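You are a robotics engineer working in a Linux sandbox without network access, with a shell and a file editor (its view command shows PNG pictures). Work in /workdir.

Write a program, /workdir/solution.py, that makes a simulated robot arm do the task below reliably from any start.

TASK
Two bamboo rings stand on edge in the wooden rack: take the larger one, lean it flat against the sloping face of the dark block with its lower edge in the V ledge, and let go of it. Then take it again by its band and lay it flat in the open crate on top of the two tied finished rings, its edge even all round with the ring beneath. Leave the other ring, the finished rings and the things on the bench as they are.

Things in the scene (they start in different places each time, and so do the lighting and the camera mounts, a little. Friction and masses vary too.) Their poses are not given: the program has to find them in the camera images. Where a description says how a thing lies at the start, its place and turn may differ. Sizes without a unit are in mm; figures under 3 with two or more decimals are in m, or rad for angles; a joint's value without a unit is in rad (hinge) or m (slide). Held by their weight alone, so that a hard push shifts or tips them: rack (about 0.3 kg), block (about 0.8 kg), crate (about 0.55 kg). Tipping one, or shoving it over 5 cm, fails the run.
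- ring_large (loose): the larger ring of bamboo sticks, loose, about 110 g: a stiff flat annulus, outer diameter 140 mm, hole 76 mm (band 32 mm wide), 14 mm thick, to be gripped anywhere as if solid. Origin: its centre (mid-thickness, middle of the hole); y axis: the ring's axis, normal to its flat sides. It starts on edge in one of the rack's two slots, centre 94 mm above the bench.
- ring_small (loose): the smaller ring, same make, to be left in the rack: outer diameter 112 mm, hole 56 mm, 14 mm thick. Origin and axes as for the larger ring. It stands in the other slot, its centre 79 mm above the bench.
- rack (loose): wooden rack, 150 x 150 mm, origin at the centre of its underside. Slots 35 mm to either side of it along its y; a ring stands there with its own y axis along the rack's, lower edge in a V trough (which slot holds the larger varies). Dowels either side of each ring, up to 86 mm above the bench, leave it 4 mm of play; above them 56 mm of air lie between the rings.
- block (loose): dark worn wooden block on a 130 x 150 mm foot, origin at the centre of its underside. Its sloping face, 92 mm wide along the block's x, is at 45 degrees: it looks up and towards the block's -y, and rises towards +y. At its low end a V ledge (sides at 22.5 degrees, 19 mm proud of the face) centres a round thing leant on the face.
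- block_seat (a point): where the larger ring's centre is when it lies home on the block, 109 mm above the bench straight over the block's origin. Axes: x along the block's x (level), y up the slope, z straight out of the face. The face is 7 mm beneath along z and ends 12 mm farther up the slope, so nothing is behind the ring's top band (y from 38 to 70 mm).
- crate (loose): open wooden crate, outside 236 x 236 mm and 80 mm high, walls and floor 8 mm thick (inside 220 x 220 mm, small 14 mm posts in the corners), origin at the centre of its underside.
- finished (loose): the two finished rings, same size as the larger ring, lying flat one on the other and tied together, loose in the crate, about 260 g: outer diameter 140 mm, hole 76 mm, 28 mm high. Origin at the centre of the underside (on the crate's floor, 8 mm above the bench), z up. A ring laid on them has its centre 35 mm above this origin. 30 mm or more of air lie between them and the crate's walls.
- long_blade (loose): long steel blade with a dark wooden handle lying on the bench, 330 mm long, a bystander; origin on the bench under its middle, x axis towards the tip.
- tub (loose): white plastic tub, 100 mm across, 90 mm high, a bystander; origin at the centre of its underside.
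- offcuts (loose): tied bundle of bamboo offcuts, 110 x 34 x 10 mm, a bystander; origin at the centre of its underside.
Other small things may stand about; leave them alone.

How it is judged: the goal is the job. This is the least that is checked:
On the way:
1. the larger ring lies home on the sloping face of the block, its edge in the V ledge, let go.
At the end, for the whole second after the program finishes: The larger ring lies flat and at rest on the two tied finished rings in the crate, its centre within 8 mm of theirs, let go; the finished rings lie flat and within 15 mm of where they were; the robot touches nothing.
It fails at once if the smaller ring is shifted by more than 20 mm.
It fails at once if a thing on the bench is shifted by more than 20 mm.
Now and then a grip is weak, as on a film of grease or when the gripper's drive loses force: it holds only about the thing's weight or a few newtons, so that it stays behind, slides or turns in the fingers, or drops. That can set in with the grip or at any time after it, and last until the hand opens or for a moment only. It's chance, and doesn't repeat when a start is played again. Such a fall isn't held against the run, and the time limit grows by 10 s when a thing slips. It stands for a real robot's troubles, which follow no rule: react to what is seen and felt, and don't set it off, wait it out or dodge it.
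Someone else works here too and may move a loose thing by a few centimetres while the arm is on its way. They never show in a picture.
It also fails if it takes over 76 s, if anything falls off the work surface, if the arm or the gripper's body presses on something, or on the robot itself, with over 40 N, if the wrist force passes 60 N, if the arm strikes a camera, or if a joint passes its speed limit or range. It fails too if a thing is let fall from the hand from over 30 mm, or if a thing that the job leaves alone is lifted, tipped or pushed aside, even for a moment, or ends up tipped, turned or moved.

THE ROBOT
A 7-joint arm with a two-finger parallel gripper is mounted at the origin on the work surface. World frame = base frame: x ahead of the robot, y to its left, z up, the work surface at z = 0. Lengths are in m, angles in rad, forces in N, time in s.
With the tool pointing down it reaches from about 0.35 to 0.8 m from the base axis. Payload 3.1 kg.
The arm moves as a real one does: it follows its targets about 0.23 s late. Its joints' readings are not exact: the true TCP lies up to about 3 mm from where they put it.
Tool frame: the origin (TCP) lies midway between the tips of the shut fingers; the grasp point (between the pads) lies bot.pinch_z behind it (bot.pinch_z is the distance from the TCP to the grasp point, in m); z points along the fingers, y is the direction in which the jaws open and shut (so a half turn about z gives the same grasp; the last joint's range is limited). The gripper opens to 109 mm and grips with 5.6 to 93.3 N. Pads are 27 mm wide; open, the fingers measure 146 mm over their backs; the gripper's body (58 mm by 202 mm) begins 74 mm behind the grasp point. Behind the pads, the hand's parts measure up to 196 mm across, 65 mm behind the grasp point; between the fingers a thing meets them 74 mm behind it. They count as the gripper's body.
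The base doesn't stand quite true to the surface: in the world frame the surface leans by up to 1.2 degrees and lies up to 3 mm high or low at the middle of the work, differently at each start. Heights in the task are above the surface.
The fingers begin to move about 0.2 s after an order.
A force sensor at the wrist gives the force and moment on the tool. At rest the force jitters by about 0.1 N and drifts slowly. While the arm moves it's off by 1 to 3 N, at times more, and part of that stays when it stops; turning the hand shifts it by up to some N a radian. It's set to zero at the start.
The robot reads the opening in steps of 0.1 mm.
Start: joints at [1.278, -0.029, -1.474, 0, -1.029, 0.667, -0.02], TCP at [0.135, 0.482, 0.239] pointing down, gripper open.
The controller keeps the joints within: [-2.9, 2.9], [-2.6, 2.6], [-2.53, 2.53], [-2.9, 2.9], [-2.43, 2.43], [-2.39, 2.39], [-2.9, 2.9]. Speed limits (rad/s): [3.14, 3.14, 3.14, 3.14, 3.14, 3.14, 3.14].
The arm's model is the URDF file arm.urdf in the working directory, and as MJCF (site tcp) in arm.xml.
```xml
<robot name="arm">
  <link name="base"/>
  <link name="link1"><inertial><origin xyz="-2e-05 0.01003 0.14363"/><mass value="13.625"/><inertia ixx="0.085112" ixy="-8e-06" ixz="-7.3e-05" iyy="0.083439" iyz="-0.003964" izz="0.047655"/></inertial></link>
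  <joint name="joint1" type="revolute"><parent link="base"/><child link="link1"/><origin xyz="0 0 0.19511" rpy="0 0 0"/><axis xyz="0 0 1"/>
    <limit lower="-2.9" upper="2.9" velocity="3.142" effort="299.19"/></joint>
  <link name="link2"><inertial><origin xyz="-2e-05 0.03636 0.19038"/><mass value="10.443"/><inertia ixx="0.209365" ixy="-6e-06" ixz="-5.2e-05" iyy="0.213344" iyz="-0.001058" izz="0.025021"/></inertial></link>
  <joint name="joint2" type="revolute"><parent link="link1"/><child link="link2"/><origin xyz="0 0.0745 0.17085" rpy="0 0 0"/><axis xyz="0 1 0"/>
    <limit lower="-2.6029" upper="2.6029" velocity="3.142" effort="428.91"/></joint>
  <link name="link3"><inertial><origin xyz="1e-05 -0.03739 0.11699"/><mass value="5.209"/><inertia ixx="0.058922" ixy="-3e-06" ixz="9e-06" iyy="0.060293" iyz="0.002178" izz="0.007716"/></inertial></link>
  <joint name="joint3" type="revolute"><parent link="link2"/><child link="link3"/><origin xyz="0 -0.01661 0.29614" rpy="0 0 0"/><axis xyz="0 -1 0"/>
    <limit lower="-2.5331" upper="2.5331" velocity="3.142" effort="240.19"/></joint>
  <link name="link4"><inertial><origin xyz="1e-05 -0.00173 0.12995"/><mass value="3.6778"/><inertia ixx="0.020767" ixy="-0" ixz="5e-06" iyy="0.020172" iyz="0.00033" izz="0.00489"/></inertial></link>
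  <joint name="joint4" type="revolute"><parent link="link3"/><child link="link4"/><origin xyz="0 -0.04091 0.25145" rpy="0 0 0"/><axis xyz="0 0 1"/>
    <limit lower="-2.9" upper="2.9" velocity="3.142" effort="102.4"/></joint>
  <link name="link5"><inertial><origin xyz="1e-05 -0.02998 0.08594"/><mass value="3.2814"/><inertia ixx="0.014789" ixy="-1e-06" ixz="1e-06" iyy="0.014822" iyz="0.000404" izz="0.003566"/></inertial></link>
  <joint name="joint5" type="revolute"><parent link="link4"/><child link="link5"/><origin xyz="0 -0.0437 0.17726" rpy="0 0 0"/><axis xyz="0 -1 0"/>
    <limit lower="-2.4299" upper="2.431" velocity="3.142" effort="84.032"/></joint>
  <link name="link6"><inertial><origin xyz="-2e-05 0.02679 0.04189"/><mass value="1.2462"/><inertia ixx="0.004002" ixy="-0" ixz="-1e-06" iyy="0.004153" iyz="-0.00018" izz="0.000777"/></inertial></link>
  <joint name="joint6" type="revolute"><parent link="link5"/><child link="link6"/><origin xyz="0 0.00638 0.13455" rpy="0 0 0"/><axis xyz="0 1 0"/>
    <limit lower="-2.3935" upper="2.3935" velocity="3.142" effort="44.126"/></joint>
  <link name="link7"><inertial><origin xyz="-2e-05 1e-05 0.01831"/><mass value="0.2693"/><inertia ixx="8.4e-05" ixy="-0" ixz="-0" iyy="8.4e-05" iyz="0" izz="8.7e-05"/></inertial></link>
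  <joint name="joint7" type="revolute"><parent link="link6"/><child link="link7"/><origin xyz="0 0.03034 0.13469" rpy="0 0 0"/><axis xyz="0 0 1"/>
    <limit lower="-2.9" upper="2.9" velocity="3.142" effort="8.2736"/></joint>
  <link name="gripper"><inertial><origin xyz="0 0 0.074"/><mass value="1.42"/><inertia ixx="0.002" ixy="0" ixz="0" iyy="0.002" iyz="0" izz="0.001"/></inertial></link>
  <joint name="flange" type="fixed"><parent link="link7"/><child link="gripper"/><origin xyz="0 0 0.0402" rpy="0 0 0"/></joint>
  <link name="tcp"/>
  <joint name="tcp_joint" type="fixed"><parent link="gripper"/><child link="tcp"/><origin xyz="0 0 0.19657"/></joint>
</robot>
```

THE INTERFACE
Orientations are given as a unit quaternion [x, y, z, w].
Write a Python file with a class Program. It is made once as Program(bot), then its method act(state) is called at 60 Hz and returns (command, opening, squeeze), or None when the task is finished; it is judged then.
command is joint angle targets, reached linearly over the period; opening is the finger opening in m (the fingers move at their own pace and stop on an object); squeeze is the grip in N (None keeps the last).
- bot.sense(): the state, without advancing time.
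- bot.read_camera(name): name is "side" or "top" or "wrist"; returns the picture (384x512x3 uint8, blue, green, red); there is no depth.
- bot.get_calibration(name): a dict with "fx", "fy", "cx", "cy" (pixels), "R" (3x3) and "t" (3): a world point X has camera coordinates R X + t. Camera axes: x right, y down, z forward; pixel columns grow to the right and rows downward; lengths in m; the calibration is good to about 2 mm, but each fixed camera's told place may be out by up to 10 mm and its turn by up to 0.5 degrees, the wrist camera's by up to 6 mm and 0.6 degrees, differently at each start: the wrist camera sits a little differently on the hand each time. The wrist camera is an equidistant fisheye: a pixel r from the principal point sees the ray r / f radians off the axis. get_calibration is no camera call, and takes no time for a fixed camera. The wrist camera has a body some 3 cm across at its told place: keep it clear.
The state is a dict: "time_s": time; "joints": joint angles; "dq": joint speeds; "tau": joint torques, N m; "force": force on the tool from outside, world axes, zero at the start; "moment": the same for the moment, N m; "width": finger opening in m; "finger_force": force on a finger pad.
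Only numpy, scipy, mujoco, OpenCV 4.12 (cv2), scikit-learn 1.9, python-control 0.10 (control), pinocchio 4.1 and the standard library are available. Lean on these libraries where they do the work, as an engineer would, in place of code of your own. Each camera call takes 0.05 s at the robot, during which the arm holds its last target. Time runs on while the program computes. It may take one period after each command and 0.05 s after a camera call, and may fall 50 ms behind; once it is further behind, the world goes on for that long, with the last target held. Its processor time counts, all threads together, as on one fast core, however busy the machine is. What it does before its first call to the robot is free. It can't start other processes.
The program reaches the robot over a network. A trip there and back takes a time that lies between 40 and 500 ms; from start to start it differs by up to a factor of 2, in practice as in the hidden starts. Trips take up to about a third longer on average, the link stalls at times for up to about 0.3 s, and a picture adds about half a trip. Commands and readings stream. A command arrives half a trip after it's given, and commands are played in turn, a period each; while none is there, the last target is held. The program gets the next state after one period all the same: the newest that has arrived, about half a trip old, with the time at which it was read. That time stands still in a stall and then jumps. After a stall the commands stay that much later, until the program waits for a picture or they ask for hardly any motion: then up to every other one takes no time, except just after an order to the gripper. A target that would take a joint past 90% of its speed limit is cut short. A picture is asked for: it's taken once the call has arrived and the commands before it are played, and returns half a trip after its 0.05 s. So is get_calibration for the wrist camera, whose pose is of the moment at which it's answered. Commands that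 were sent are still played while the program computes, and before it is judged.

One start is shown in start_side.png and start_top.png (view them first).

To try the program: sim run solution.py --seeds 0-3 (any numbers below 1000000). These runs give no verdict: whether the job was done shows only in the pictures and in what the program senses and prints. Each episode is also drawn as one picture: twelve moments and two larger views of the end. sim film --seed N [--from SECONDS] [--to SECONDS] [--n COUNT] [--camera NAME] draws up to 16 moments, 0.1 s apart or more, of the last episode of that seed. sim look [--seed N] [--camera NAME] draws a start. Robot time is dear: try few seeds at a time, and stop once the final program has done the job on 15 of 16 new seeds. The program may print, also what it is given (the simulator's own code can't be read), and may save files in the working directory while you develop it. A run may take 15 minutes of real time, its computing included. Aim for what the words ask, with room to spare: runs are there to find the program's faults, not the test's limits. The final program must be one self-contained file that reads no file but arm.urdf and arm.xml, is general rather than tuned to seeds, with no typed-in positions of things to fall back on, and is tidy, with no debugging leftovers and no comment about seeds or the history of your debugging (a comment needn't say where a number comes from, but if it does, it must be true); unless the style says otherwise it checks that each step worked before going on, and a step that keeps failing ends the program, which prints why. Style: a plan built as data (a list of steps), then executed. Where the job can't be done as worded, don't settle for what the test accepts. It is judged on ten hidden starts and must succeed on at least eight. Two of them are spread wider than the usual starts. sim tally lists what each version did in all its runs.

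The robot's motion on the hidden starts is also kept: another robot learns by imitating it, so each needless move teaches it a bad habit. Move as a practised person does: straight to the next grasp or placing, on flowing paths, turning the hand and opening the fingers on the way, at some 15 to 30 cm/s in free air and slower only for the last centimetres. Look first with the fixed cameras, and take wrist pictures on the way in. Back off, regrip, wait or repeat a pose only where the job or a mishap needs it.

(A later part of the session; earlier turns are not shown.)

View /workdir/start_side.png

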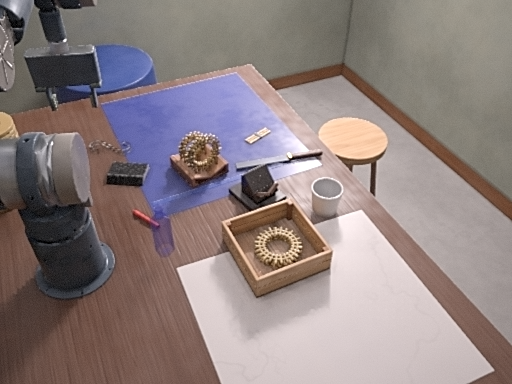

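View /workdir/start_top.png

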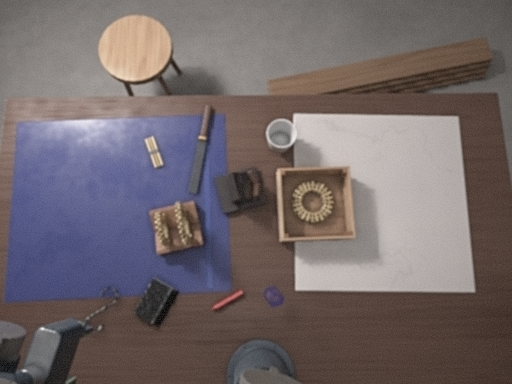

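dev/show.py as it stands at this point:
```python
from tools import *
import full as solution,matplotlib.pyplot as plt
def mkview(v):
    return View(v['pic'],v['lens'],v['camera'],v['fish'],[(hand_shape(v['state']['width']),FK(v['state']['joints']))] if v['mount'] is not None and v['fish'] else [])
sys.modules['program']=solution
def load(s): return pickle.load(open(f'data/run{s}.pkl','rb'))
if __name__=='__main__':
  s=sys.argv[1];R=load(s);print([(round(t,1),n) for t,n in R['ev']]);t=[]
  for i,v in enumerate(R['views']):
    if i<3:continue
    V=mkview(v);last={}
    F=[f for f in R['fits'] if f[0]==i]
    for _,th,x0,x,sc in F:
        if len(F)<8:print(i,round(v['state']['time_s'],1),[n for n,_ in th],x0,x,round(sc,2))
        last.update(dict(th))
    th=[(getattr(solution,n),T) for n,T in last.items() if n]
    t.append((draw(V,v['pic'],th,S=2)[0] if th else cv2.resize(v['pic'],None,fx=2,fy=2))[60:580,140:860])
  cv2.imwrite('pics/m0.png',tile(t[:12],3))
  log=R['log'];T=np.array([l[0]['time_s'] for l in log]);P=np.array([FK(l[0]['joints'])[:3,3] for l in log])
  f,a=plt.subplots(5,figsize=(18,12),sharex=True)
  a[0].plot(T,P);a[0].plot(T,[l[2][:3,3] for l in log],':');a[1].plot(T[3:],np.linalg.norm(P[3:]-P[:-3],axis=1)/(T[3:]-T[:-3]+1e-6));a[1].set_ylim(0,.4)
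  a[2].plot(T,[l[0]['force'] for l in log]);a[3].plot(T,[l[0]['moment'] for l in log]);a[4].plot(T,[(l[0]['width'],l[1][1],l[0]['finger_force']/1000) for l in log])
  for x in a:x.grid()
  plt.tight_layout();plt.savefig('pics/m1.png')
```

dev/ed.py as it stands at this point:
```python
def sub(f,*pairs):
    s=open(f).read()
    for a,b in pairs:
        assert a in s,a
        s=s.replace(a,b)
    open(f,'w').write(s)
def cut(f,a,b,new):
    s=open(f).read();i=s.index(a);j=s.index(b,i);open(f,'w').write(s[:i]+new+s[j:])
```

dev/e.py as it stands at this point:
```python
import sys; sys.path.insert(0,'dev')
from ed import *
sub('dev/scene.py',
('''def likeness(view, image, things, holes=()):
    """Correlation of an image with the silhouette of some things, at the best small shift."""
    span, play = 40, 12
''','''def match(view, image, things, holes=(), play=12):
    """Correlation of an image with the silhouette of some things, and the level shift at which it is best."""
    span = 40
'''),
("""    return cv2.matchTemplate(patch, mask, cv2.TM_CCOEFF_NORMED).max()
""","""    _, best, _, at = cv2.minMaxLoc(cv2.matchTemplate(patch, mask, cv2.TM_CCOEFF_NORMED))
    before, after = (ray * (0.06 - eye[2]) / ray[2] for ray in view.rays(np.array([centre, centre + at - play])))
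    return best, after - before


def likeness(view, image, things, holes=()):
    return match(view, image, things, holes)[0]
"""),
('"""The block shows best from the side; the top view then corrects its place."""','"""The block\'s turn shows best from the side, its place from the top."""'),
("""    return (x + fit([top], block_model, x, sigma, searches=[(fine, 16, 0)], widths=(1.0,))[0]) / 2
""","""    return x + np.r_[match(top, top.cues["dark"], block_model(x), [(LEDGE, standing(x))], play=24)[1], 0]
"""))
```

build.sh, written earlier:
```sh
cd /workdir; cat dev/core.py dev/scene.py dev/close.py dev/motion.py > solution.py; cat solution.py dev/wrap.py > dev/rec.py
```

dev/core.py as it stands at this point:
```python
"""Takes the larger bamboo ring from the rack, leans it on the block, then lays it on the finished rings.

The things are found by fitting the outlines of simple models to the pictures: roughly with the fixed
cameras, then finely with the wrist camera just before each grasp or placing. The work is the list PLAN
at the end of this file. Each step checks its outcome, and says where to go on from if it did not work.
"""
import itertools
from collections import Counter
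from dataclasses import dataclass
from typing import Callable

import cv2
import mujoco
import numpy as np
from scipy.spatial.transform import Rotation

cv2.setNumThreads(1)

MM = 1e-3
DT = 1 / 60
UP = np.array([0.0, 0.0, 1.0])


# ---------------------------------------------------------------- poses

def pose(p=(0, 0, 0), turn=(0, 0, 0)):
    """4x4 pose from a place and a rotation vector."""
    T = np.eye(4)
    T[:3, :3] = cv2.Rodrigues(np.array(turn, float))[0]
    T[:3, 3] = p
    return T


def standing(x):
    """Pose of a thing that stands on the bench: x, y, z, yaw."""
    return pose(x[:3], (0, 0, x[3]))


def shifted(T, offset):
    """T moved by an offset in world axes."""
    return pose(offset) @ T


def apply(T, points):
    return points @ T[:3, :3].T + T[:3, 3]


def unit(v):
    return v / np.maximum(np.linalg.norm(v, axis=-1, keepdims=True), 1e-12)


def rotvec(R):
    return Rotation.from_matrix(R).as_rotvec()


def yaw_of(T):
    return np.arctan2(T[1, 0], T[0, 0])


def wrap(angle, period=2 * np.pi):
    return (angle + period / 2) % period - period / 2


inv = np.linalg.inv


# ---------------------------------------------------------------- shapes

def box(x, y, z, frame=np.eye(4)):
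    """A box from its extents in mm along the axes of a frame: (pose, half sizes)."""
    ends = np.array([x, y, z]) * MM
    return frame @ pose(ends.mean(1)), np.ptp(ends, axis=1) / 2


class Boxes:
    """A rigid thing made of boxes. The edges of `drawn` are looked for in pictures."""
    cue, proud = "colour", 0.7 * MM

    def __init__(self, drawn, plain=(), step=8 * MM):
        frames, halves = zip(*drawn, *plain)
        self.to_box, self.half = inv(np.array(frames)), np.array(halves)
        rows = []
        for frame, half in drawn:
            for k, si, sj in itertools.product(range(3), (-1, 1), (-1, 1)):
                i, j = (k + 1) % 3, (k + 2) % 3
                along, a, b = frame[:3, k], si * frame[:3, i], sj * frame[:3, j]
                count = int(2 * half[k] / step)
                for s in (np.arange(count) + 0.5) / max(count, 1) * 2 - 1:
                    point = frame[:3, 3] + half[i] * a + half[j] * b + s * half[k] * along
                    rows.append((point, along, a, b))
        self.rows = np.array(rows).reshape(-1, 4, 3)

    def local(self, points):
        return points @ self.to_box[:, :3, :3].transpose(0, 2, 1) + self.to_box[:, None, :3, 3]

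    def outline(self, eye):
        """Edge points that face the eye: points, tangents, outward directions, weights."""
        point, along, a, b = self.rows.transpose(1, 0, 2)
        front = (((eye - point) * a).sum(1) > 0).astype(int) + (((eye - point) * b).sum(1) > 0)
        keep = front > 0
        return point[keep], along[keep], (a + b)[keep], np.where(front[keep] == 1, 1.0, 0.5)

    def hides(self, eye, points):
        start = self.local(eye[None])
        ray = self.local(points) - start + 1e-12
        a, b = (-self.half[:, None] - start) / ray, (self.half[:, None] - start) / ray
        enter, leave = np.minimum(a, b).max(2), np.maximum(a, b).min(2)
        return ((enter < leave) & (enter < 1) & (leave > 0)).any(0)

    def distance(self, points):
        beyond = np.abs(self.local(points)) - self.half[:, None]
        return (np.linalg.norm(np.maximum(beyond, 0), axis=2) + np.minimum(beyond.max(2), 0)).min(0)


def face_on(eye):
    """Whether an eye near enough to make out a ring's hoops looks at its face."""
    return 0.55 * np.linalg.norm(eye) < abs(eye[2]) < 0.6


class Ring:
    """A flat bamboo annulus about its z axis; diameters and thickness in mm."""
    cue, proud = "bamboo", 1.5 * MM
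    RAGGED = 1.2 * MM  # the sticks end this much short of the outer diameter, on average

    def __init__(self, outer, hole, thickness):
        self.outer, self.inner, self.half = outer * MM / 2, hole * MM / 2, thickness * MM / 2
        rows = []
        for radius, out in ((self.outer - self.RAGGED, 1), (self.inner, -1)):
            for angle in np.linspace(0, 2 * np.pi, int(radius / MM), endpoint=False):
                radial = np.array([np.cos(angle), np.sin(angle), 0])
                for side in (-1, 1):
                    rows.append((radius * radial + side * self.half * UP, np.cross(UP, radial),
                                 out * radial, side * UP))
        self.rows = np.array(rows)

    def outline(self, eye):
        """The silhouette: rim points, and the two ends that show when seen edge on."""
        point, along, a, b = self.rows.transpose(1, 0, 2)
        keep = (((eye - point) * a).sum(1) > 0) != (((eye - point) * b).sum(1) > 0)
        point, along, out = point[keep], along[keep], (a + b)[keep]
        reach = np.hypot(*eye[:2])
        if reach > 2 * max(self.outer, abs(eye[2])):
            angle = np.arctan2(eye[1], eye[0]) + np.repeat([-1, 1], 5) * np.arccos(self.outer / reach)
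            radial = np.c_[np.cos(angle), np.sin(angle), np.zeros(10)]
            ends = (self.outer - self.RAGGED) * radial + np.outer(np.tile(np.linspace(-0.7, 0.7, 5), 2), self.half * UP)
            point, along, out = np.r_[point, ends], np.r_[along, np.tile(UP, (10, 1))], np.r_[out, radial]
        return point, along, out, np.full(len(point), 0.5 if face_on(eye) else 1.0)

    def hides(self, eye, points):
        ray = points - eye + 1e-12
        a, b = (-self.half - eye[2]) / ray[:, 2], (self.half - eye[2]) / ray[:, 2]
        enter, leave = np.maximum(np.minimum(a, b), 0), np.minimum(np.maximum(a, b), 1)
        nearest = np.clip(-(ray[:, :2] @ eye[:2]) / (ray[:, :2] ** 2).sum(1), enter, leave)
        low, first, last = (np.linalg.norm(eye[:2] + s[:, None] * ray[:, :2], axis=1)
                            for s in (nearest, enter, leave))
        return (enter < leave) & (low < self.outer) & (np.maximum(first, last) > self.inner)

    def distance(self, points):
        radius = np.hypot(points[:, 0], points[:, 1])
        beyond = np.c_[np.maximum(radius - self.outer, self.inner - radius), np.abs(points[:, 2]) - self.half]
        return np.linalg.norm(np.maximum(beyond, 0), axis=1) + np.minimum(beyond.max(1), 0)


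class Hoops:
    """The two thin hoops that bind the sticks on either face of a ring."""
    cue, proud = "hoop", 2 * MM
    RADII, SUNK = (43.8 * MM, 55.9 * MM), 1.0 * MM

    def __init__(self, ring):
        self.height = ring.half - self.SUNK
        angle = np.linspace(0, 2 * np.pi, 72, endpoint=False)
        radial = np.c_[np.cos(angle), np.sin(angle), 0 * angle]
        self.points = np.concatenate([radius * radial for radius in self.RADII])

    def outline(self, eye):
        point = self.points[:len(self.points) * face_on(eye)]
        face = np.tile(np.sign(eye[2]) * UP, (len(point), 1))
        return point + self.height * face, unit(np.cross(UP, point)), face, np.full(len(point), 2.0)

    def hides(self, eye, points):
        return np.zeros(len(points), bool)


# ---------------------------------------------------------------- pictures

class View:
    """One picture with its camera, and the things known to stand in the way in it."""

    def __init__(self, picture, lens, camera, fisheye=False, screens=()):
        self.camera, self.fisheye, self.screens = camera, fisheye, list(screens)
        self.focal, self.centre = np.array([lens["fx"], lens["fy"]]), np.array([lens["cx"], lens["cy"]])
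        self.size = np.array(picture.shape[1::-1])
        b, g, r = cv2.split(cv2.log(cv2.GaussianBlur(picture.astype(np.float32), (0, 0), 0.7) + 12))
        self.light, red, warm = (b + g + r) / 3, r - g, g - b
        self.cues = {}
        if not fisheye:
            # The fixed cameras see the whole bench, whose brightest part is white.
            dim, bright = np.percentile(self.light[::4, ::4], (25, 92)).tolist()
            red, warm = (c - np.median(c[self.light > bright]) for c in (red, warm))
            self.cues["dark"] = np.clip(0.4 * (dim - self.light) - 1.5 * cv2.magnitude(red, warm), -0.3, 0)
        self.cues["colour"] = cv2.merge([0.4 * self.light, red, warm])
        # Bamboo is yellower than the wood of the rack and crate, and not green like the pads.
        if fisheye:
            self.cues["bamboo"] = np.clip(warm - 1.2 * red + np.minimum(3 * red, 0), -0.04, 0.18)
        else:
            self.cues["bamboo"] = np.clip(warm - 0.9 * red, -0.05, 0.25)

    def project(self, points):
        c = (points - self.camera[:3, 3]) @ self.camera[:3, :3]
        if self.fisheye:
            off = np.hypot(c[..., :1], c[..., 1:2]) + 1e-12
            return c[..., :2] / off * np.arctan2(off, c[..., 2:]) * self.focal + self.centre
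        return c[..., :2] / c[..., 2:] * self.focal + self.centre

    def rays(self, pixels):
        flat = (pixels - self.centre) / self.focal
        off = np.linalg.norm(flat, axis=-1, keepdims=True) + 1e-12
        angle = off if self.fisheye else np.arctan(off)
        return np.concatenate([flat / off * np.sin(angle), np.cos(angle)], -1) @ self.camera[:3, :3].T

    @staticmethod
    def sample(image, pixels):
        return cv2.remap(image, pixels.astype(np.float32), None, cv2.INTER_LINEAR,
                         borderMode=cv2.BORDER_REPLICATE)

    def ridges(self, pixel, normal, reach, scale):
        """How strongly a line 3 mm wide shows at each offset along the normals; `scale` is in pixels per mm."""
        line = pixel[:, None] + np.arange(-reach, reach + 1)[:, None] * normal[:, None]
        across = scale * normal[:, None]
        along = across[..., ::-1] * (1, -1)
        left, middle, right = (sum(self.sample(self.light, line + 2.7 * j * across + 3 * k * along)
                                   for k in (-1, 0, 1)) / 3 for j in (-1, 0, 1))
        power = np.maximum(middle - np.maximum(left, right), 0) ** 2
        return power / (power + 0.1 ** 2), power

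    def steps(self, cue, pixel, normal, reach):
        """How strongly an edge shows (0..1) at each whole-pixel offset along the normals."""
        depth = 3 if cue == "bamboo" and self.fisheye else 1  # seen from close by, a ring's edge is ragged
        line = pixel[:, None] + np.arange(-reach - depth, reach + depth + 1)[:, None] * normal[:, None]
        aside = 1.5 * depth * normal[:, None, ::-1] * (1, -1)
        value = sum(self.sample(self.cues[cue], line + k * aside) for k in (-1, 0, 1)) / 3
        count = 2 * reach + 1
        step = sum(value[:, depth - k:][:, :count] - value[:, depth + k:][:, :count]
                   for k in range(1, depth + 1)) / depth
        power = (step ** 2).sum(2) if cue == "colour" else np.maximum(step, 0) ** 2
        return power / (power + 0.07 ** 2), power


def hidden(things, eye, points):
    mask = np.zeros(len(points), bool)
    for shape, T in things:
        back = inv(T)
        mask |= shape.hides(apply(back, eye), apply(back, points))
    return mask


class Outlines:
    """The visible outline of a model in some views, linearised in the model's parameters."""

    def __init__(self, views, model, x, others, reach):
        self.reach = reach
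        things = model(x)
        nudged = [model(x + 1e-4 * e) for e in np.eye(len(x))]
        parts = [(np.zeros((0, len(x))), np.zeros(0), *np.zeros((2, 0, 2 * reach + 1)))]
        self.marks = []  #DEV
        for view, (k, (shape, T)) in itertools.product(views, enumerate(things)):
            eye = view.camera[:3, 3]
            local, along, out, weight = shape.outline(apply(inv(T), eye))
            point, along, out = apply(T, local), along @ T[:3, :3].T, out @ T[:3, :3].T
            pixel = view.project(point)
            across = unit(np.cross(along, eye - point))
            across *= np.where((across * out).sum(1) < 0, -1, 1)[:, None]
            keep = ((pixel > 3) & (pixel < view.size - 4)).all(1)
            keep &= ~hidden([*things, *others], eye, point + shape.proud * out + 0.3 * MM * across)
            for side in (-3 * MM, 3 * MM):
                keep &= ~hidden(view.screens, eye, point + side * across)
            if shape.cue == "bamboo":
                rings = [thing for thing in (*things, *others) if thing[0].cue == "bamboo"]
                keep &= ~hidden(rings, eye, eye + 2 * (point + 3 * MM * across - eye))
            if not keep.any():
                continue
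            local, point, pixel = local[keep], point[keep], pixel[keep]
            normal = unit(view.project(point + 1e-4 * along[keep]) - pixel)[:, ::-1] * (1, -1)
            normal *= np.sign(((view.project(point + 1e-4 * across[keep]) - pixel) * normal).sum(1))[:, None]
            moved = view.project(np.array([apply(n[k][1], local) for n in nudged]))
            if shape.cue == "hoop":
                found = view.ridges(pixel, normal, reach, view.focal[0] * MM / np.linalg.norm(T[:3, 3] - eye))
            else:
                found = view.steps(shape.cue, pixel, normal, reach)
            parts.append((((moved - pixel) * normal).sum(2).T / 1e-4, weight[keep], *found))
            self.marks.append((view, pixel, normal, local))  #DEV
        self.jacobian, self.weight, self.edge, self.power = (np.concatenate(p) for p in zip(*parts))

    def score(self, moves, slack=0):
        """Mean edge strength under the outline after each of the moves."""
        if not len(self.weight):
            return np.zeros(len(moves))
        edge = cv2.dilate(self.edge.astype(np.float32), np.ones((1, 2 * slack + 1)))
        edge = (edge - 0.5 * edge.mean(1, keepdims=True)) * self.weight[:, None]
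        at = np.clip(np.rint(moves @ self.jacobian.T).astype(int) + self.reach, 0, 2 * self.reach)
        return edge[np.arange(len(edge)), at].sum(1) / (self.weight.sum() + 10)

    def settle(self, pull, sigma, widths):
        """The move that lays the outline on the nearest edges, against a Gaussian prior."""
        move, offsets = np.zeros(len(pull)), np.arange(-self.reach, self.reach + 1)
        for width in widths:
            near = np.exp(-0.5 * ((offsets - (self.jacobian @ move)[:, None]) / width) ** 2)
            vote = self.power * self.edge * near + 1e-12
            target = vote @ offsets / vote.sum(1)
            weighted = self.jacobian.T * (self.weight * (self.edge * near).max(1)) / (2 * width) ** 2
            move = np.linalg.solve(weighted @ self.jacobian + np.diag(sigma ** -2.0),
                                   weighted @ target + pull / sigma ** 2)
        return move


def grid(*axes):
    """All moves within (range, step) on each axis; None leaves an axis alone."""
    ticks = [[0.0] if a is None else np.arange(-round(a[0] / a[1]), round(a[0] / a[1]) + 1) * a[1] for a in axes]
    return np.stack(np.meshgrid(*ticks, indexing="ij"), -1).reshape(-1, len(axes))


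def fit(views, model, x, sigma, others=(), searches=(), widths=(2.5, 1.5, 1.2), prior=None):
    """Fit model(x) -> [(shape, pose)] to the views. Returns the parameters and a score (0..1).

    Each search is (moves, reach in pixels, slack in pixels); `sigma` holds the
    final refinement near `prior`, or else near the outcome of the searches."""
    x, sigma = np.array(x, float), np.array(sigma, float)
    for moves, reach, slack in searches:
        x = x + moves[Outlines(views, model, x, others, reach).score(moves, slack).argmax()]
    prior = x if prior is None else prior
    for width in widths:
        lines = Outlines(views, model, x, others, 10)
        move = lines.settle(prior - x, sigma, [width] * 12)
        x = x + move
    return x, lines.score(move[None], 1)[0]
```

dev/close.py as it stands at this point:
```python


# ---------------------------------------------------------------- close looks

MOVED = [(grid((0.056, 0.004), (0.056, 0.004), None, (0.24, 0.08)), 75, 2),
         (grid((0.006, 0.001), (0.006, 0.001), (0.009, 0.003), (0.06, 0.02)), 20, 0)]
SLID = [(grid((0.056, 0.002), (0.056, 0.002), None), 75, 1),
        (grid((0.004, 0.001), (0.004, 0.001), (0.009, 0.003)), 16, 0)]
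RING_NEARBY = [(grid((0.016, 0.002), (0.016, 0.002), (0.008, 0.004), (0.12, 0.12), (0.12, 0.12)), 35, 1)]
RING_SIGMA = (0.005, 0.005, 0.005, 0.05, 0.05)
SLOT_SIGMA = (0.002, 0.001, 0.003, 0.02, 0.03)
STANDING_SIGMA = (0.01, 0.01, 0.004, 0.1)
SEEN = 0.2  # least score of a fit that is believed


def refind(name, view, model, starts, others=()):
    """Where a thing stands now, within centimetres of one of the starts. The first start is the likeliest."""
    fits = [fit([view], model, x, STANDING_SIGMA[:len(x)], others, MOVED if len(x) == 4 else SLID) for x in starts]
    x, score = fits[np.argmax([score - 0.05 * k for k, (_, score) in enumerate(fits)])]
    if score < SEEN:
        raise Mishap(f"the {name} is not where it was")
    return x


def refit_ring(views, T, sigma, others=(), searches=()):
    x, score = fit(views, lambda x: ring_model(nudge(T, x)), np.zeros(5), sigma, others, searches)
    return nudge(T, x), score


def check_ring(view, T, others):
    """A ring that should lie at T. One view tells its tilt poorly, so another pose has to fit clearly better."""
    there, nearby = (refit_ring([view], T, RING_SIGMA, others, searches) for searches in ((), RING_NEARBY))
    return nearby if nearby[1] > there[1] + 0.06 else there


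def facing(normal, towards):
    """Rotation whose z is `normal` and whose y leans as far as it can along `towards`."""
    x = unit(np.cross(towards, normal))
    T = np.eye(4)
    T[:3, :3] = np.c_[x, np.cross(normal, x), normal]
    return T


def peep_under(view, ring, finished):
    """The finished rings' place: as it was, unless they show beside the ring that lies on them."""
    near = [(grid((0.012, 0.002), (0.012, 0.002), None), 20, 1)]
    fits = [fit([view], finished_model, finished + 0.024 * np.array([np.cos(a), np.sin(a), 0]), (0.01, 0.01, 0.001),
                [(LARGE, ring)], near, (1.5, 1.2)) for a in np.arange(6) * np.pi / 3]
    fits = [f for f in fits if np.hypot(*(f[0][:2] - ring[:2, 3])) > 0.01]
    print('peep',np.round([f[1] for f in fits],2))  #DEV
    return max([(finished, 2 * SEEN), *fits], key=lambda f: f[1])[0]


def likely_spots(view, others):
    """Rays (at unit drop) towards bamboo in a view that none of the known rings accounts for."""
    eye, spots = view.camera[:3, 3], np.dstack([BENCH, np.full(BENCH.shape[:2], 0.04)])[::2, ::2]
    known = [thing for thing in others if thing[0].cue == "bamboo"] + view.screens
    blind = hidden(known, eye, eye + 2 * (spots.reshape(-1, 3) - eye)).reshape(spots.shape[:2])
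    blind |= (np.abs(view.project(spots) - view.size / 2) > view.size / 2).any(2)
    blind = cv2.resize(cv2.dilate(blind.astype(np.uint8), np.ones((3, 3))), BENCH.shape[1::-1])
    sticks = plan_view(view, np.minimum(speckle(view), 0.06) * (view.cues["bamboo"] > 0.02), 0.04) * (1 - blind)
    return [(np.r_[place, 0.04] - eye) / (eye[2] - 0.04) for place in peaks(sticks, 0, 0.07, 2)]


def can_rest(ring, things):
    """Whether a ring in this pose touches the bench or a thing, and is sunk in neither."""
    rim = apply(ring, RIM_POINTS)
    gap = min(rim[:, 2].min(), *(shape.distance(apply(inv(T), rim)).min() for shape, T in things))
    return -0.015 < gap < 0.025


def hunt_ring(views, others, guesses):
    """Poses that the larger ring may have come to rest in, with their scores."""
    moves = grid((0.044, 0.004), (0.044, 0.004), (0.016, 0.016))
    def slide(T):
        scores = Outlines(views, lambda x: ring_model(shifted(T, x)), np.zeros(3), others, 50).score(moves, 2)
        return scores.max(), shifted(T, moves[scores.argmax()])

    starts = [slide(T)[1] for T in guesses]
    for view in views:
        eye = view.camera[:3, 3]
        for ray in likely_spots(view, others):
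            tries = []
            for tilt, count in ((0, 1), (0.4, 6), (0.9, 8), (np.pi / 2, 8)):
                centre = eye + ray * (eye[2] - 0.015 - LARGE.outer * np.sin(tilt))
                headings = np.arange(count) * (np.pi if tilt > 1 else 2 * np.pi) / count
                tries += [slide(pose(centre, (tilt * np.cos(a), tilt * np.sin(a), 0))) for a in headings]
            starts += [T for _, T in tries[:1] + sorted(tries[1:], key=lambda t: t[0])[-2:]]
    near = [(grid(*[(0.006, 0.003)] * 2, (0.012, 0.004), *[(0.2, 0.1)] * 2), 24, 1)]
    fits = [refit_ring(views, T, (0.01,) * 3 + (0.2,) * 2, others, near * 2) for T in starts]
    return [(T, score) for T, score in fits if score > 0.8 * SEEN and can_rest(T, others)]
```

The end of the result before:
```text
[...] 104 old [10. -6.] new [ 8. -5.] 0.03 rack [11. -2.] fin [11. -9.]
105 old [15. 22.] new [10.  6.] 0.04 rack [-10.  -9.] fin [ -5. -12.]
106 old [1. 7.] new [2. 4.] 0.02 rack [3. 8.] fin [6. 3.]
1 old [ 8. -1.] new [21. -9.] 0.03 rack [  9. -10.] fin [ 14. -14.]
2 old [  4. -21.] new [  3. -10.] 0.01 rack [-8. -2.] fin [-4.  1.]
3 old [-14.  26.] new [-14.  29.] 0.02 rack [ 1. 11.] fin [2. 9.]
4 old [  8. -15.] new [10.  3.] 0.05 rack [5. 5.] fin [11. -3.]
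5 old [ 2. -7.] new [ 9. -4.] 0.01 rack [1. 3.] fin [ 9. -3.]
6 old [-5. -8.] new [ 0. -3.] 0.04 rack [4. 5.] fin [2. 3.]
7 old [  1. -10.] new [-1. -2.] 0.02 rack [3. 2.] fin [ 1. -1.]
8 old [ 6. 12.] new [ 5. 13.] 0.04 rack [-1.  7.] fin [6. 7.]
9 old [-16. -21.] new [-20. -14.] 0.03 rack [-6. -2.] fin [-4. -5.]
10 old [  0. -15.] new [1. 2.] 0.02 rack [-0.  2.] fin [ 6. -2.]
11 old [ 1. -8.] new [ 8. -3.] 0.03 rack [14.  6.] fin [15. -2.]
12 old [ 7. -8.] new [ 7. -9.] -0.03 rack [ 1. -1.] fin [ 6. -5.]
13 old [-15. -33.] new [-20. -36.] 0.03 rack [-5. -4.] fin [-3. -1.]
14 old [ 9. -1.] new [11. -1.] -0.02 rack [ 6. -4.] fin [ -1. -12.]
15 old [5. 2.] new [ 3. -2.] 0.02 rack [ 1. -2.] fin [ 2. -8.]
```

```bash
cd /workdir; cat > dev/t14.py <<'E'
from show import *
rng=np.random.default_rng(0);cases=[]
for s in [408,301,205,102,104,105,106,*range(2,16)]:
  R=load(s)
  for i,th,x0,x,sc in R['fits']:
    v=R['views'][i]
    if len(th)==1 and th[0][0]=='BLOCK' and v['held'] is not None and not(s==408 and i>4):
      V=mkview(v);oth=[(LARGE,FK(v['state']['joints'])@v['held'])]
      if s==408: x,sc=fit([V],block_model,x0+(.048,-.066,0,.05),STANDING_SIGMA,oth,[(grid((.012,.002),(.012,.002),None,(.16,.04)),24,1),MOVED[1]]);print(x,sc)
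      cases.append((s,i,V,oth,x,sc))
print(len(cases),np.sort([c[5] for c in cases]).round(2))
def A(V,x,oth): return fit([V],block_model,x,STANDING_SIGMA,oth,MOVED)
def topk(K,apartby=.014):
  def B(V,x,oth):
    moves,reach,slack=MOVED[0];sc=Outlines([V],block_model,x,oth,reach).score(moves,slack);fs=[]
    for _ in range(K):
        m=moves[sc.argmax()];sc[np.linalg.norm((moves-m)[:,:2],axis=1)<apartby]=-1
        fs.append(fit([V],block_model,x+m,STANDING_SIGMA,oth,[(grid((.012,.002),(.012,.002),None,(.12,.04)),28,1),MOVED[1]]))
    return max(fs,key=lambda f:f[1])
  return B
T=[(c,np.r_[r*np.cos(a),r*np.sin(a),-c[4][2],rng.uniform(-.2,.2)]) for c in cases for r,a in zip((.01,.025,.04,.05,.06),rng.uniform(0,7,5))]
for name,f in (('A',A),('k1',topk(1)),('k3',topk(3)),('k4',topk(4,.02))):
    t0=time.time();bad=[]
    for (s,i,V,oth,x,sc),d in T:
        y,q=f(V,x+d,oth);o=inv(standing(x)@SEAT)@standing(y)@SEAT
        if abs(o[0,3])>.004 or abs(o[2,3])>.005 or abs(o[1,3])>.015 or abs(y[3]-x[3])>.07: bad.append((s,i,int(np.hypot(*d[:2])*1e3+.5),float(round(q,2)),float(round(sc,2)),(o[:3,3]*1e3).round().astype(int).tolist()))
    print(name,len(bad),len(T),round((time.time()-t0)/len(T),3));print(bad)
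E
python dev/t14.py
```

```text
[ 0.6671 -0.0192 -0.0061  0.2923] 0.47115142049795805
44 [0.3  0.33 0.34 0.35 0.35 0.35 0.36 0.36 0.37 0.37 0.37 0.38 0.38 0.39 0.39 0.4  0.4  0.4  0.4  0.41 0.41 0.42 0.42 0.42 0.43 0.43 0.44 0.44 0.45 0.45 0.46 0.46 0.47 0.47 0.47 0.48 0.48 0.48 0.49
 0.49 0.5  0.5  0.51 0.52]
A 62 220 0.034
[(301, 7, 60, 0.2, 0.41, [2, -49, 56]), (301, 8, 50, 0.26, 0.39, [-34, 3, -1]), (301, 8, 60, 0.12, 0.39, [-5, -36, 62]), (205, 4, 50, 0.27, 0.42, [-37, -16, -9]), (205, 5, 40, 0.24, 0.43, [-37, -74, 54]), (205, 5, 60, -0.0, 0.43, [-117, -4, 5]), (102, 4, 50, 0.26, 0.45, [25, 1, 0]), (102, 5, 25, 0.4, 0.4, [-8, 0, 0]), (104, 4, 50, 0.18, 0.41, [-1, 40, -51]), (104, 4, 60, 0.27, 0.41, [-25, 0, 1]), (104, 5, 10, 0.23, 0.39, [-42, 8, 1]), (104, 5, 40, 0.31, 0.39, [1, 16, 4]), (104, 5, 50, 0.31, 0.39, [1, 16, 4]), (104, 5, 60, -0.01, 0.39, [-123, 54, -28]), (105, 5, 50, 0.25, 0.37, [0, -24, 30]), (105, 5, 60, 0.09, 0.37, [-80, -2, 3]), (106, 4, 10, 0.32, 0.3, [1, 11, 9]), (106, 4, 25, 0.2, 0.3, [1, -31, 36]), (106, 4, 40, 0.25, 0.3, [1, -49, 59]), (106, 4, 50, 0.27, 0.3, [-3, 8, -17]), (106, 4, 60, 0.25, 0.3, [1, -47, 60]), (106, 5, 10, 0.22, 0.35, [-6, 39, -31]), (106, 5, 40, 0.22, 0.35, [-6, 28, -38]), (106, 5, 50, 0.26, 0.35, [-1, 9, -20]), (106, 5, 60, 0.28, 0.35, [0, 25, -6]), (2, 5, 60, 0.14, 0.43, [-126, -6, 24]), (3, 4, 50, 0.29, 0.47, [-1, -71, 82]), (4, 5, 50, 0.33, 0.36, [-6, -7, -3]), (5, 4, 50, 0.29, 0.38, [-24, -55, 54]), (5, 4, 60, 0.25, 0.38, [-26, 0, 0]), (5, 5, 25, 0.33, 0.42, [-2, 24, -28]), (5, 5, 40, 0.2, 0.42, [-23, 30, -27]), (5, 5, 60, 0.34, 0.42, [-2, 23, -28]), (6, 4, 25, 0.26, 0.42, [23, 1, 1]), (6, 4, 40, 0.4, 0.42, [-29, -63, 51]), (6, 4, 60, 0.26, 0.42, [0, -48, 54]), (8, 4, 40, 0.32, 0.49, [-31, -2, -1]), (8, 5, 60, 0.3, 0.5, [-28, -4, -3]), (8, 6, 40, 0.32, 0.48, [-29, -1, -1]), (9, 5, 50, 0.0, 0.36, [-113, 11, -1]), (9, 5, 60, 0.0, 0.36, [-116, 7, 4]), (9, 6, 50, 0.23, 0.37, [-26, -4, 0]), (9, 7, 25, 0.25, 0.4, [-1, -3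, -7]), (9, 7, 60, 0.24, 0.4, [-34, -4, -11]), (10, 7, 25, 0.25, 0.5, [-74, 7, 2]), (10, 7, 50, 0.23, 0.5, [-4, 44, -40]), (10, 8, 10, 0.3, 0.48, [-17, 20, -37]), (10, 8, 25, 0.06, 0.48, [-21, 46, -62]), (10, 8, 40, 0.3, 0.48, [-14, 22, -33]), (10, 8, 50, 0.12, 0.48, [5, 38, -29]), (10, 8, 60, 0.11, 0.48, [0, 76, -71]), (11, 8, 60, 0.49, 0.49, [-1, -10, -11]), (11, 9, 10, 0.51, 0.51, [-1, -4, -5]), (11, 9, 25, 0.28, 0.51, [-35, 4, -16]), (11, 9, 40, 0.51, 0.51, [-1, -4, -5]), (11, 9, 60, 0.26, 0.51, [-2, 22, -32]), (12, 7, 50, 0.25, 0.46, [20, 2, 1]), (12, 8, 50, 0.22, 0.47, [-28, -10, -5]), (13, 5, 60, 0.32, 0.4, [-1, -48, 28]), (14, 5, 60, 0.26, 0.34, [-25, -1, 0]), (14, 6, 25, 0.25, 0.35, [-39, -2, -1]), (15, 4, 60, 0.21, 0.35, [-25, -1, 2])]
k1 52 220 0.038
[(301, 7, 60, 0.2, 0.41, [-20, -58, 52]), (301, 8, 50, 0.26, 0.39, [-33, 4, -1]), (301, 8, 60, 0.19, 0.39, [1, -57, 65]), (205, 4, 50, 0.27, 0.42, [-35, -3, -3]), (205, 5, 40, 0.22, 0.43, [-41, -75, 53]), (205, 5, 60, 0.0, 0.43, [-131, -24, -1]), (102, 4, 50, 0.26, 0.45, [25, -1, 0]), (102, 5, 25, 0.4, 0.4, [-8, -2, -1]), (102, 5, 60, 0.4, 0.4, [-8, -2, -1]), (104, 4, 50, 0.19, 0.41, [-5, 50, -39]), (104, 4, 60, 0.27, 0.41, [-25, 0, 1]), (104, 5, 10, 0.28, 0.39, [-25, 11, 1]), (104, 5, 60, 0.0, 0.39, [-136, 43, -21]), (105, 5, 50, 0.29, 0.37, [-1, -44, 20]), (105, 5, 60, 0.14, 0.37, [-56, -10, 2]), (106, 4, 10, 0.32, 0.3, [1, 11, 9]), (106, 4, 25, 0.19, 0.3, [1, -25, 37]), (106, 4, 40, 0.25, 0.3, [1, -47, 60]), (106, 4, 50, 0.28, 0.3, [-2, 8, -17]), (106, 4, 60, 0.25, 0.3, [1, -47, 60]), (106, 5, 10, 0.22, 0.35, [-6, 39, -31]), (106, 5, 40, 0.23, 0.35, [3, 40, -26]), (2, 5, 60, 0.0, 0.43, [-130, -18, 30]), (3, 4, 50, 0.27, 0.47, [-1, -75, 81]), (5, 4, 50, 0.29, 0.38, [-24, -57, 54]), (5, 4, 60, 0.26, 0.38, [-26, -2, 0]), (5, 5, 25, 0.35, 0.42, [-2, 23, -28]), (5, 5, 40, 0.24, 0.42, [-28, 27, -30]), (5, 5, 60, 0.34, 0.42, [-2, 23, -28]), (6, 4, 40, 0.33, 0.42, [-29, -66, 52]), (6, 4, 60, 0.25, 0.42, [7, -65, 54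]), (8, 4, 40, 0.32, 0.49, [-31, -1, 0]), (8, 5, 60, 0.3, 0.5, [-28, -4, -3]), (8, 6, 40, 0.31, 0.48, [-29, 3, 1]), (9, 5, 50, 0.0, 0.36, [-127, -7, -8]), (9, 5, 60, 0.0, 0.36, [-125, -4, -11]), (9, 6, 50, 0.22, 0.37, [-26, -2, 0]), (9, 7, 60, 0.22, 0.4, [-33, 0, -9]), (10, 7, 25, 0.27, 0.5, [-82, -10, -12]), (10, 7, 50, 0.27, 0.5, [-4, 28, -38]), (10, 8, 10, 0.28, 0.48, [-17, 21, -37]), (10, 8, 25, 0.17, 0.48, [-19, 27, -45]), (10, 8, 40, 0.29, 0.48, [-15, 22, -33]), (10, 8, 50, 0.25, 0.48, [-3, 22, -37]), (10, 8, 60, 0.15, 0.48, [-7, 83, -89]), (11, 9, 25, 0.28, 0.51, [-34, 3, -18]), (11, 9, 60, 0.28, 0.51, [-2, 21, -31]), (12, 8, 50, 0.29, 0.47, [-26, -1, 0]), (13, 5, 60, 0.32, 0.4, [-1, -48, 28]), (14, 5, 60, 0.26, 0.34, [-25, 1, 1]), (14, 6, 25, 0.25, 0.35, [-40, -2, -1]), (15, 4, 60, 0.2, 0.35, [-25, 2, 3])]
k3 24 220 0.088
[(301, 8, 50, 0.26, 0.39, [-33, 4, -1]), (301, 8, 60, 0.19, 0.39, [1, -59, 65]), (205, 5, 60, 0.0, 0.43, [-131, -24, -1]), (102, 5, 25, 0.4, 0.4, [-8, -2, -1]), (102, 5, 60, 0.4, 0.4, [-8, -2, -1]), (104, 5, 60, 0.27, 0.39, [-37, 0, 0]), (106, 4, 10, 0.32, 0.3, [1, 11, 9]), (106, 4, 25, 0.32, 0.3, [1, 13, 10]), (106, 4, 40, 0.27, 0.3, [-20, -47, 61]), (106, 4, 50, 0.28, 0.3, [-2, 8, -17]), (106, 4, 60, 0.25, 0.3, [1, -47, 60]), (2, 5, 60, 0.24, 0.43, [0, 40, -37]), (5, 4, 50, 0.29, 0.38, [-24, -57, 54]), (5, 4, 60, 0.29, 0.38, [-21, -58, 49]), (8, 5, 60, 0.3, 0.5, [-28, -4, -3]), (9, 5, 60, 0.23, 0.36, [-28, 0, -2]), (9, 6, 50, 0.22, 0.37, [-26, -2, 0]), (10, 7, 25, 0.39, 0.5, [-22, 1, 0]), (10, 8, 25, 0.35, 0.48, [-17, 5, 1]), (10, 8, 40, 0.36, 0.48, [-17, 5, 1]), (10, 8, 50, 0.25, 0.48, [-3, 22, -37]), (10, 8, 60, 0.16, 0.48, [-14, 82, -93]), (11, 9, 25, 0.29, 0.51, [-53, 4, -1]), (11, 9, 60, 0.37, 0.51, [-20, 1, -1])]
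k4 18 220 0.121
[(301, 8, 60, 0.25, 0.39, [-32, 4, -1]), (205, 5, 60, 0.3, 0.43, [-33, 0, 0]), (102, 5, 25, 0.4, 0.4, [-8, -2, -1]), (102, 5, 60, 0.4, 0.4, [-8, -2, -1]), (104, 5, 60, 0.28, 0.39, [-25, 13, 2]), (106, 4, 10, 0.32, 0.3, [1, 11, 9]), (106, 4, 25, 0.32, 0.3, [1, 13, 10]), (106, 4, 40, 0.25, 0.3, [1, -47, 60]), (106, 4, 50, 0.32, 0.3, [1, 13, 10]), (106, 4, 60, 0.25, 0.3, [1, -47, 60]), (2, 5, 60, 0.24, 0.43, [0, 40, -37]), (5, 4, 60, 0.29, 0.38, [-21, -58, 49]), (8, 5, 60, 0.3, 0.5, [-28, -4, -3]), (9, 5, 60, 0.23, 0.36, [-28, 0, -2]), (9, 6, 50, 0.23, 0.37, [-26, -43, 30]), (10, 8, 25, 0.35, 0.48, [-17, 5, 1]), (10, 8, 40, 0.36, 0.48, [-17, 5, 1]), (11, 9, 60, 0.37, 0.51, [-20, 1, -1])]
```

```bash
cd /workdir; cat > dev/t15.py <<'E'
from show import *
t=[]
for s in [408,301,205,102,104,105,106,2,5,6,8,9,10,11,13,14]:
  R=load(s)
  for i,th,x0,x,sc in R['fits']:
    v=R['views'][i]
    if len(th)==1 and th[0][0]=='BLOCK' and v['held'] is not None:
      V=mkview(v);l,red,warm=cv2.split(V.cues['colour']);l=V.light
      d=np.clip(1-cv2.magnitude(red,warm)/.12-np.maximum(l-np.log(150),0)/.15,-1,1)
      t+=[v['pic'][20:250,90:400],cv2.cvtColor(((d+1)*127).astype(np.uint8),cv2.COLOR_GRAY2BGR)[20:250,90:400]];break
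cv2.imwrite('pics/m0.png',tile(t,6))
E
python dev/t15.py
```

View /workdir/pics/m0.png

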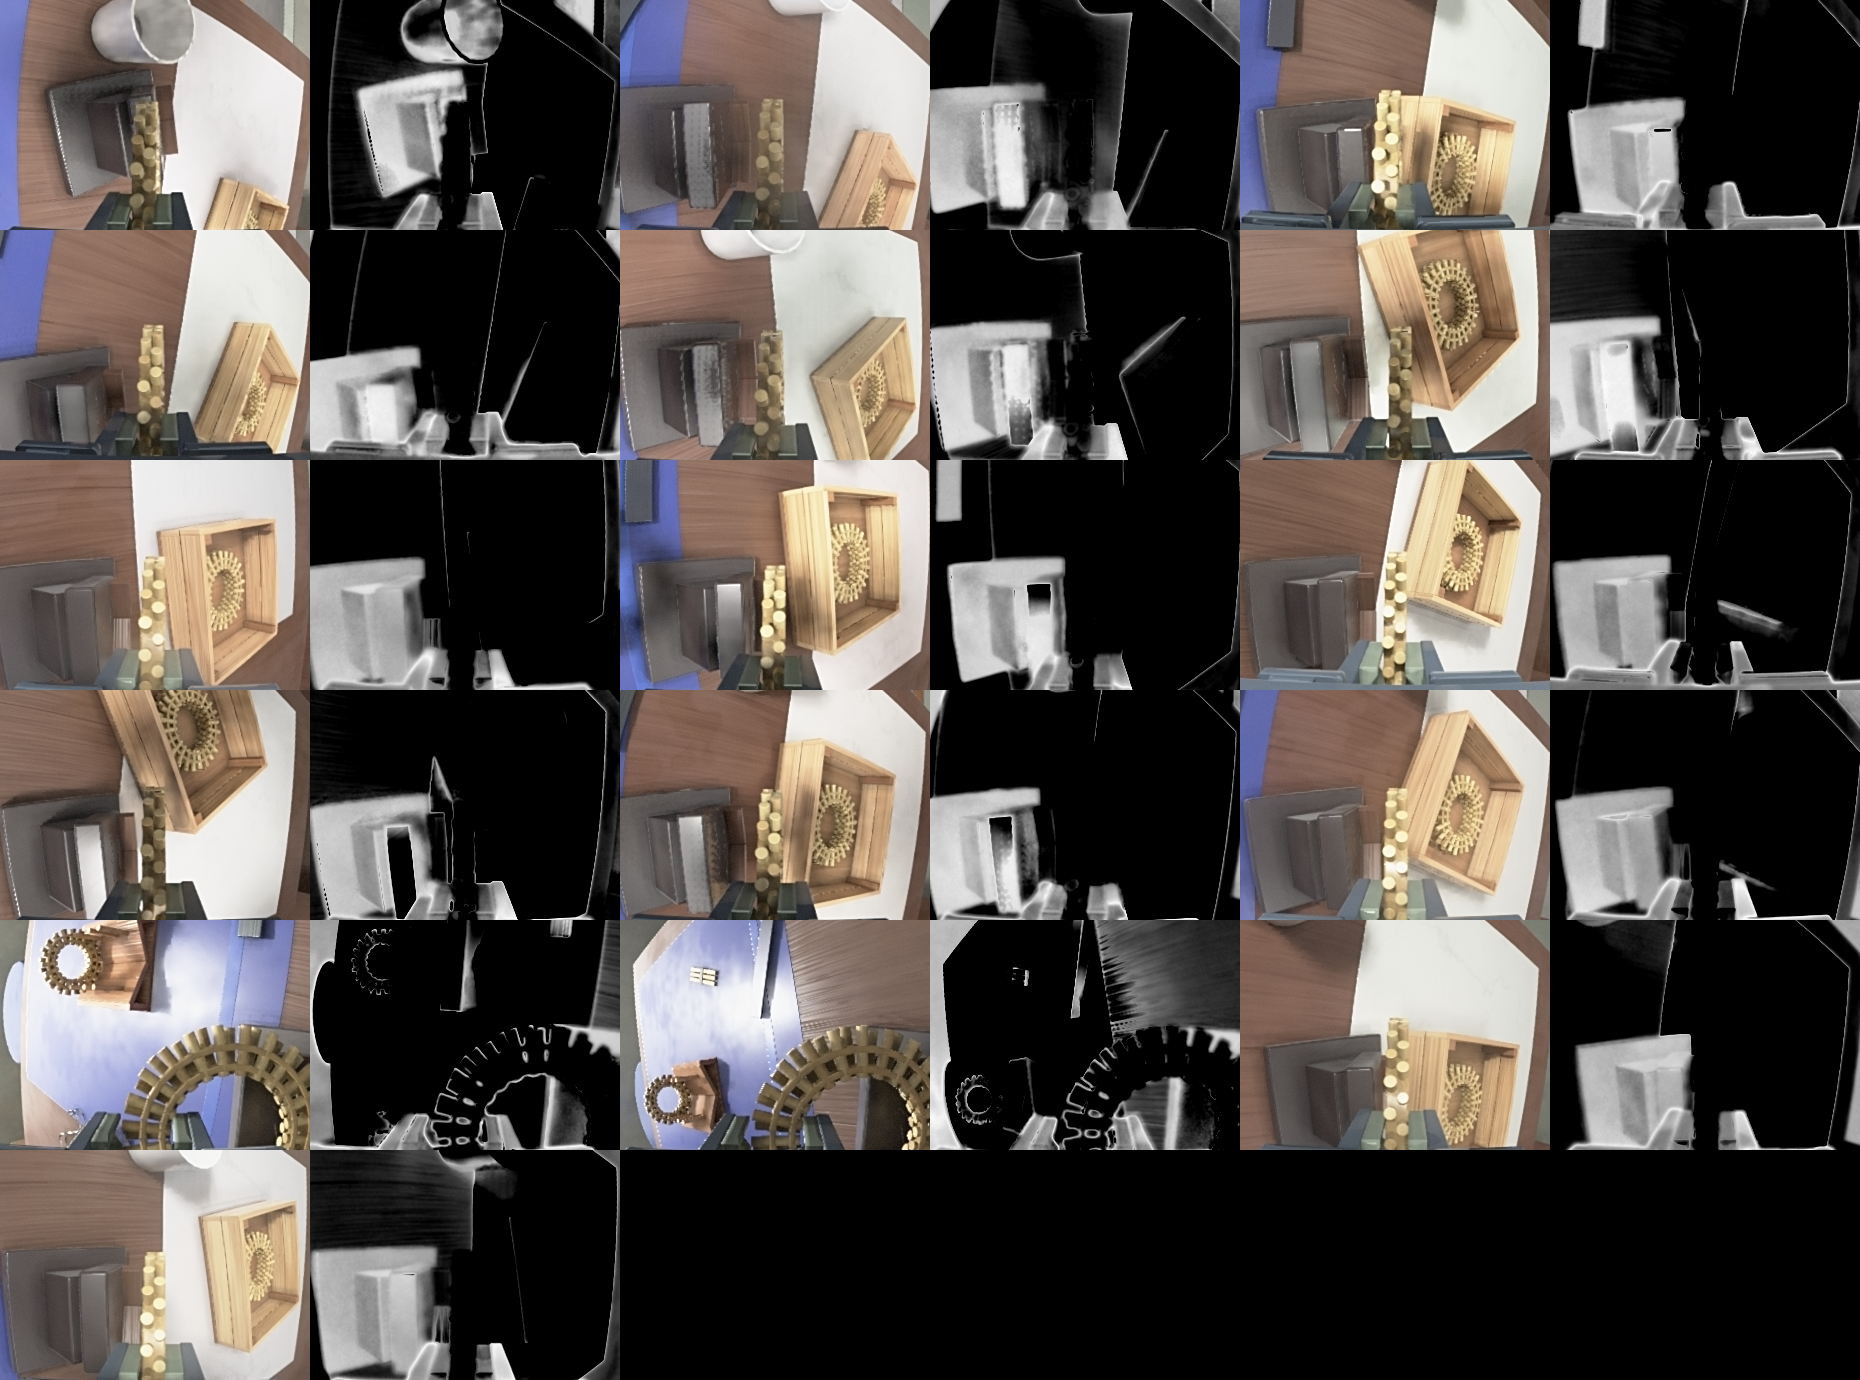

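```bash
cd /workdir; cat > dev/e.py <<'E'
import sys; sys.path.insert(0,'dev')
from ed import *
sub('dev/core.py',("""        self.cues = {}
        if not fisheye:
""","""        self.cues = {}
        if fisheye:
            self.cues["dark"] = np.clip(1 - cv2.magnitude(red, warm) / 0.12 - np.maximum(self.light - 5, 0) / 0.15, -1, 1)
        else:
"""))
sub('dev/close.py',("def refit_ring(",'''def dark_patch(view, x, others):
    """The block's rough place and turn near x, from its dark and colourless silhouette."""
    eye, cell = view.camera[:3, 3], 4 * MM
    pixels = np.dstack(np.meshgrid(*(np.arange(3, n, 6) for n in view.size)))
    blind = hidden([*view.screens, *others], eye, eye + view.rays(pixels.reshape(-1, 2))).reshape(pixels.shape[:2])
    dark = (view.cues["dark"] + 0.3) * cv2.resize(np.float32(~blind), tuple(view.size))
    dark[[0, -1]] = dark[:, [0, -1]] = 0
    for play in (0.08, 0.024):
        foot, around = (grid((r, cell), (r, cell), None).reshape(2 * round(r / cell) + 1, -1, 3) + 0.012 * UP
                        for r in (0.1, 0.1 + play))
        inside, ledge = (hidden([(shape, np.eye(4))], apply(inv(standing(x)), eye), foot.reshape(-1, 3))
                         .reshape(foot.shape[:2]) for shape in (BLOCK, LEDGE))
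        pattern = np.float32(np.where(inside, 1, -1) * ~ledge)
        finds = []
        for turn in np.linspace(-4, 4, 9) * play:
            frame = standing(x + (0, 0, 0, turn))
            plan = view.sample(dark, view.project(apply(frame, around)))
            _, best, _, at = cv2.minMaxLoc(cv2.matchTemplate(plan, pattern, cv2.TM_CCORR))
            finds.append((best, np.r_[apply(frame, np.r_[np.array(at[::-1]) * cell - play, 0]), x[3] + turn]))
        x = max(finds, key=lambda f: f[0])[1]
    return x


def refit_ring('''))
s=open('dev/t14.py').read()
s=s[:s.index("for name,f in")]+'''
NEARS=[(grid((.012,.002),(.012,.002),None,(.08,.04)),28,1),MOVED[1]]
def P(V,x,oth): return dark_patch(V,x,oth),0
def C(V,x,oth): return fit([V],block_model,dark_patch(V,x,oth),STANDING_SIGMA,oth,NEARS)
def D(V,x,oth): return fit([V],block_model,dark_patch(V,x,oth),STANDING_SIGMA,oth,MOVED[1:])
for name,f in (('P',P),('C',C),('D',D)):
    t0=time.time();bad=[];O=[]
    for (s,i,V,oth,x,sc),d in T:
        y,q=f(V,x+d,oth);o=inv(standing(x)@SEAT)@standing(y)@SEAT;O.append(np.r_[o[:3,3]*1e3,(y-x)[3]*100])
        if abs(o[0,3])>.004 or abs(o[2,3])>.005 or abs(o[1,3])>.015 or abs(y[3]-x[3])>.07: bad.append((s,i,int(np.hypot(*d[:2])*1e3+.5),float(round(q,2)),float(round(sc,2)),O[-1].round().astype(int).tolist()))
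    print(name,len(bad),len(T),round((time.time()-t0)/len(T),3),np.median(O,0),np.percentile(np.abs(O),90,0))
    print(bad if name!='P' else [b for b in bad if np.abs(b[-1]).max()>14])
'''
open('dev/t14.py','w').write(s)
E
python dev/e.py; sh dev/build.sh; python dev/t14.py
```

```text
[ 0.6671 -0.0192 -0.0061  0.2923] 0.47115142049795805
44 [0.3  0.33 0.34 0.35 0.35 0.35 0.36 0.36 0.37 0.37 0.37 0.38 0.38 0.39 0.39 0.4  0.4  0.4  0.4  0.41 0.41 0.42 0.42 0.42 0.43 0.43 0.44 0.44 0.45 0.45 0.46 0.46 0.47 0.47 0.47 0.48 0.48 0.48 0.49
 0.49 0.5  0.5  0.51 0.52]
P 142 220 0.021 [ 3.0192 -0.3862 -3.5523 -0.1596] [ 5.9333 11.344   7.4275  3.8997]
[(408, 4, 25, 0.0, 0.47, [20, 15, -7, 34]), (408, 4, 60, 0.0, 0.47, [19, 15, -7, 34]), (104, 5, 10, 0.0, 0.39, [6, 16, -2, 4]), (104, 5, 25, 0.0, 0.39, [6, 16, -2, 3]), (11, 8, 10, 0.0, 0.49, [5, -43, 44, 1]), (11, 8, 25, 0.0, 0.49, [2, -43, 44, -3]), (11, 8, 40, 0.0, 0.49, [5, -44, 44, 0]), (11, 8, 50, 0.0, 0.49, [3, -44, 44, -4]), (11, 8, 60, 0.0, 0.49, [5, -44, 45, -2]), (11, 9, 10, 0.0, 0.51, [6, -50, 49, 12]), (11, 9, 25, 0.0, 0.51, [14, -2, 1, -25]), (11, 9, 40, 0.0, 0.51, [4, -52, 51, 0]), (11, 9, 50, 0.0, 0.51, [5, -51, 50, -1]), (11, 9, 60, 0.0, 0.51, [14, -2, 1, -20])]
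C 11 220 0.043 [0.0063 0.0292 0.0406 0.008 ] [0.2782 5.708  1.2402 0.3539]
[(106, 4, 10, 0.32, 0.3, [1, 13, 10, 1]), (106, 4, 40, 0.32, 0.3, [1, 13, 10, 1]), (106, 4, 50, 0.32, 0.3, [1, 13, 10, 1]), (11, 8, 10, 0.24, 0.49, [0, -48, 34, 0]), (11, 8, 25, 0.24, 0.49, [0, -48, 33, 0]), (11, 8, 40, 0.24, 0.49, [0, -48, 33, 0]), (11, 8, 50, 0.23, 0.49, [0, -48, 34, 0]), (11, 8, 60, 0.24, 0.49, [0, -48, 33, 0]), (11, 9, 10, 0.27, 0.51, [0, -55, 38, 3]), (11, 9, 40, 0.28, 0.51, [0, -60, 46, 2]), (11, 9, 50, 0.31, 0.51, [0, -47, 58, 2])]
D 10 220 0.041 [ 0.0102  0.1107  0.0459 -0.0038] [0.4024 5.1094 1.5934 0.3908]
[(408, 4, 25, 0.29, 0.47, [7, 9, -3, 13]), (408, 4, 60, 0.24, 0.47, [8, 5, -4, 16]), (11, 8, 10, 0.24, 0.49, [1, -46, 40, -1]), (11, 8, 25, 0.24, 0.49, [0, -48, 33, 0]), (11, 8, 40, 0.23, 0.49, [0, -48, 34, 0]), (11, 8, 50, 0.23, 0.49, [0, -48, 34, 0]), (11, 8, 60, 0.23, 0.49, [0, -48, 34, 0]), (11, 9, 10, 0.26, 0.51, [0, -43, 44, 1]), (11, 9, 40, 0.3, 0.51, [0, -47, 58, 2]), (11, 9, 50, 0.29, 0.51, [0, -52, 59, 1])]
```

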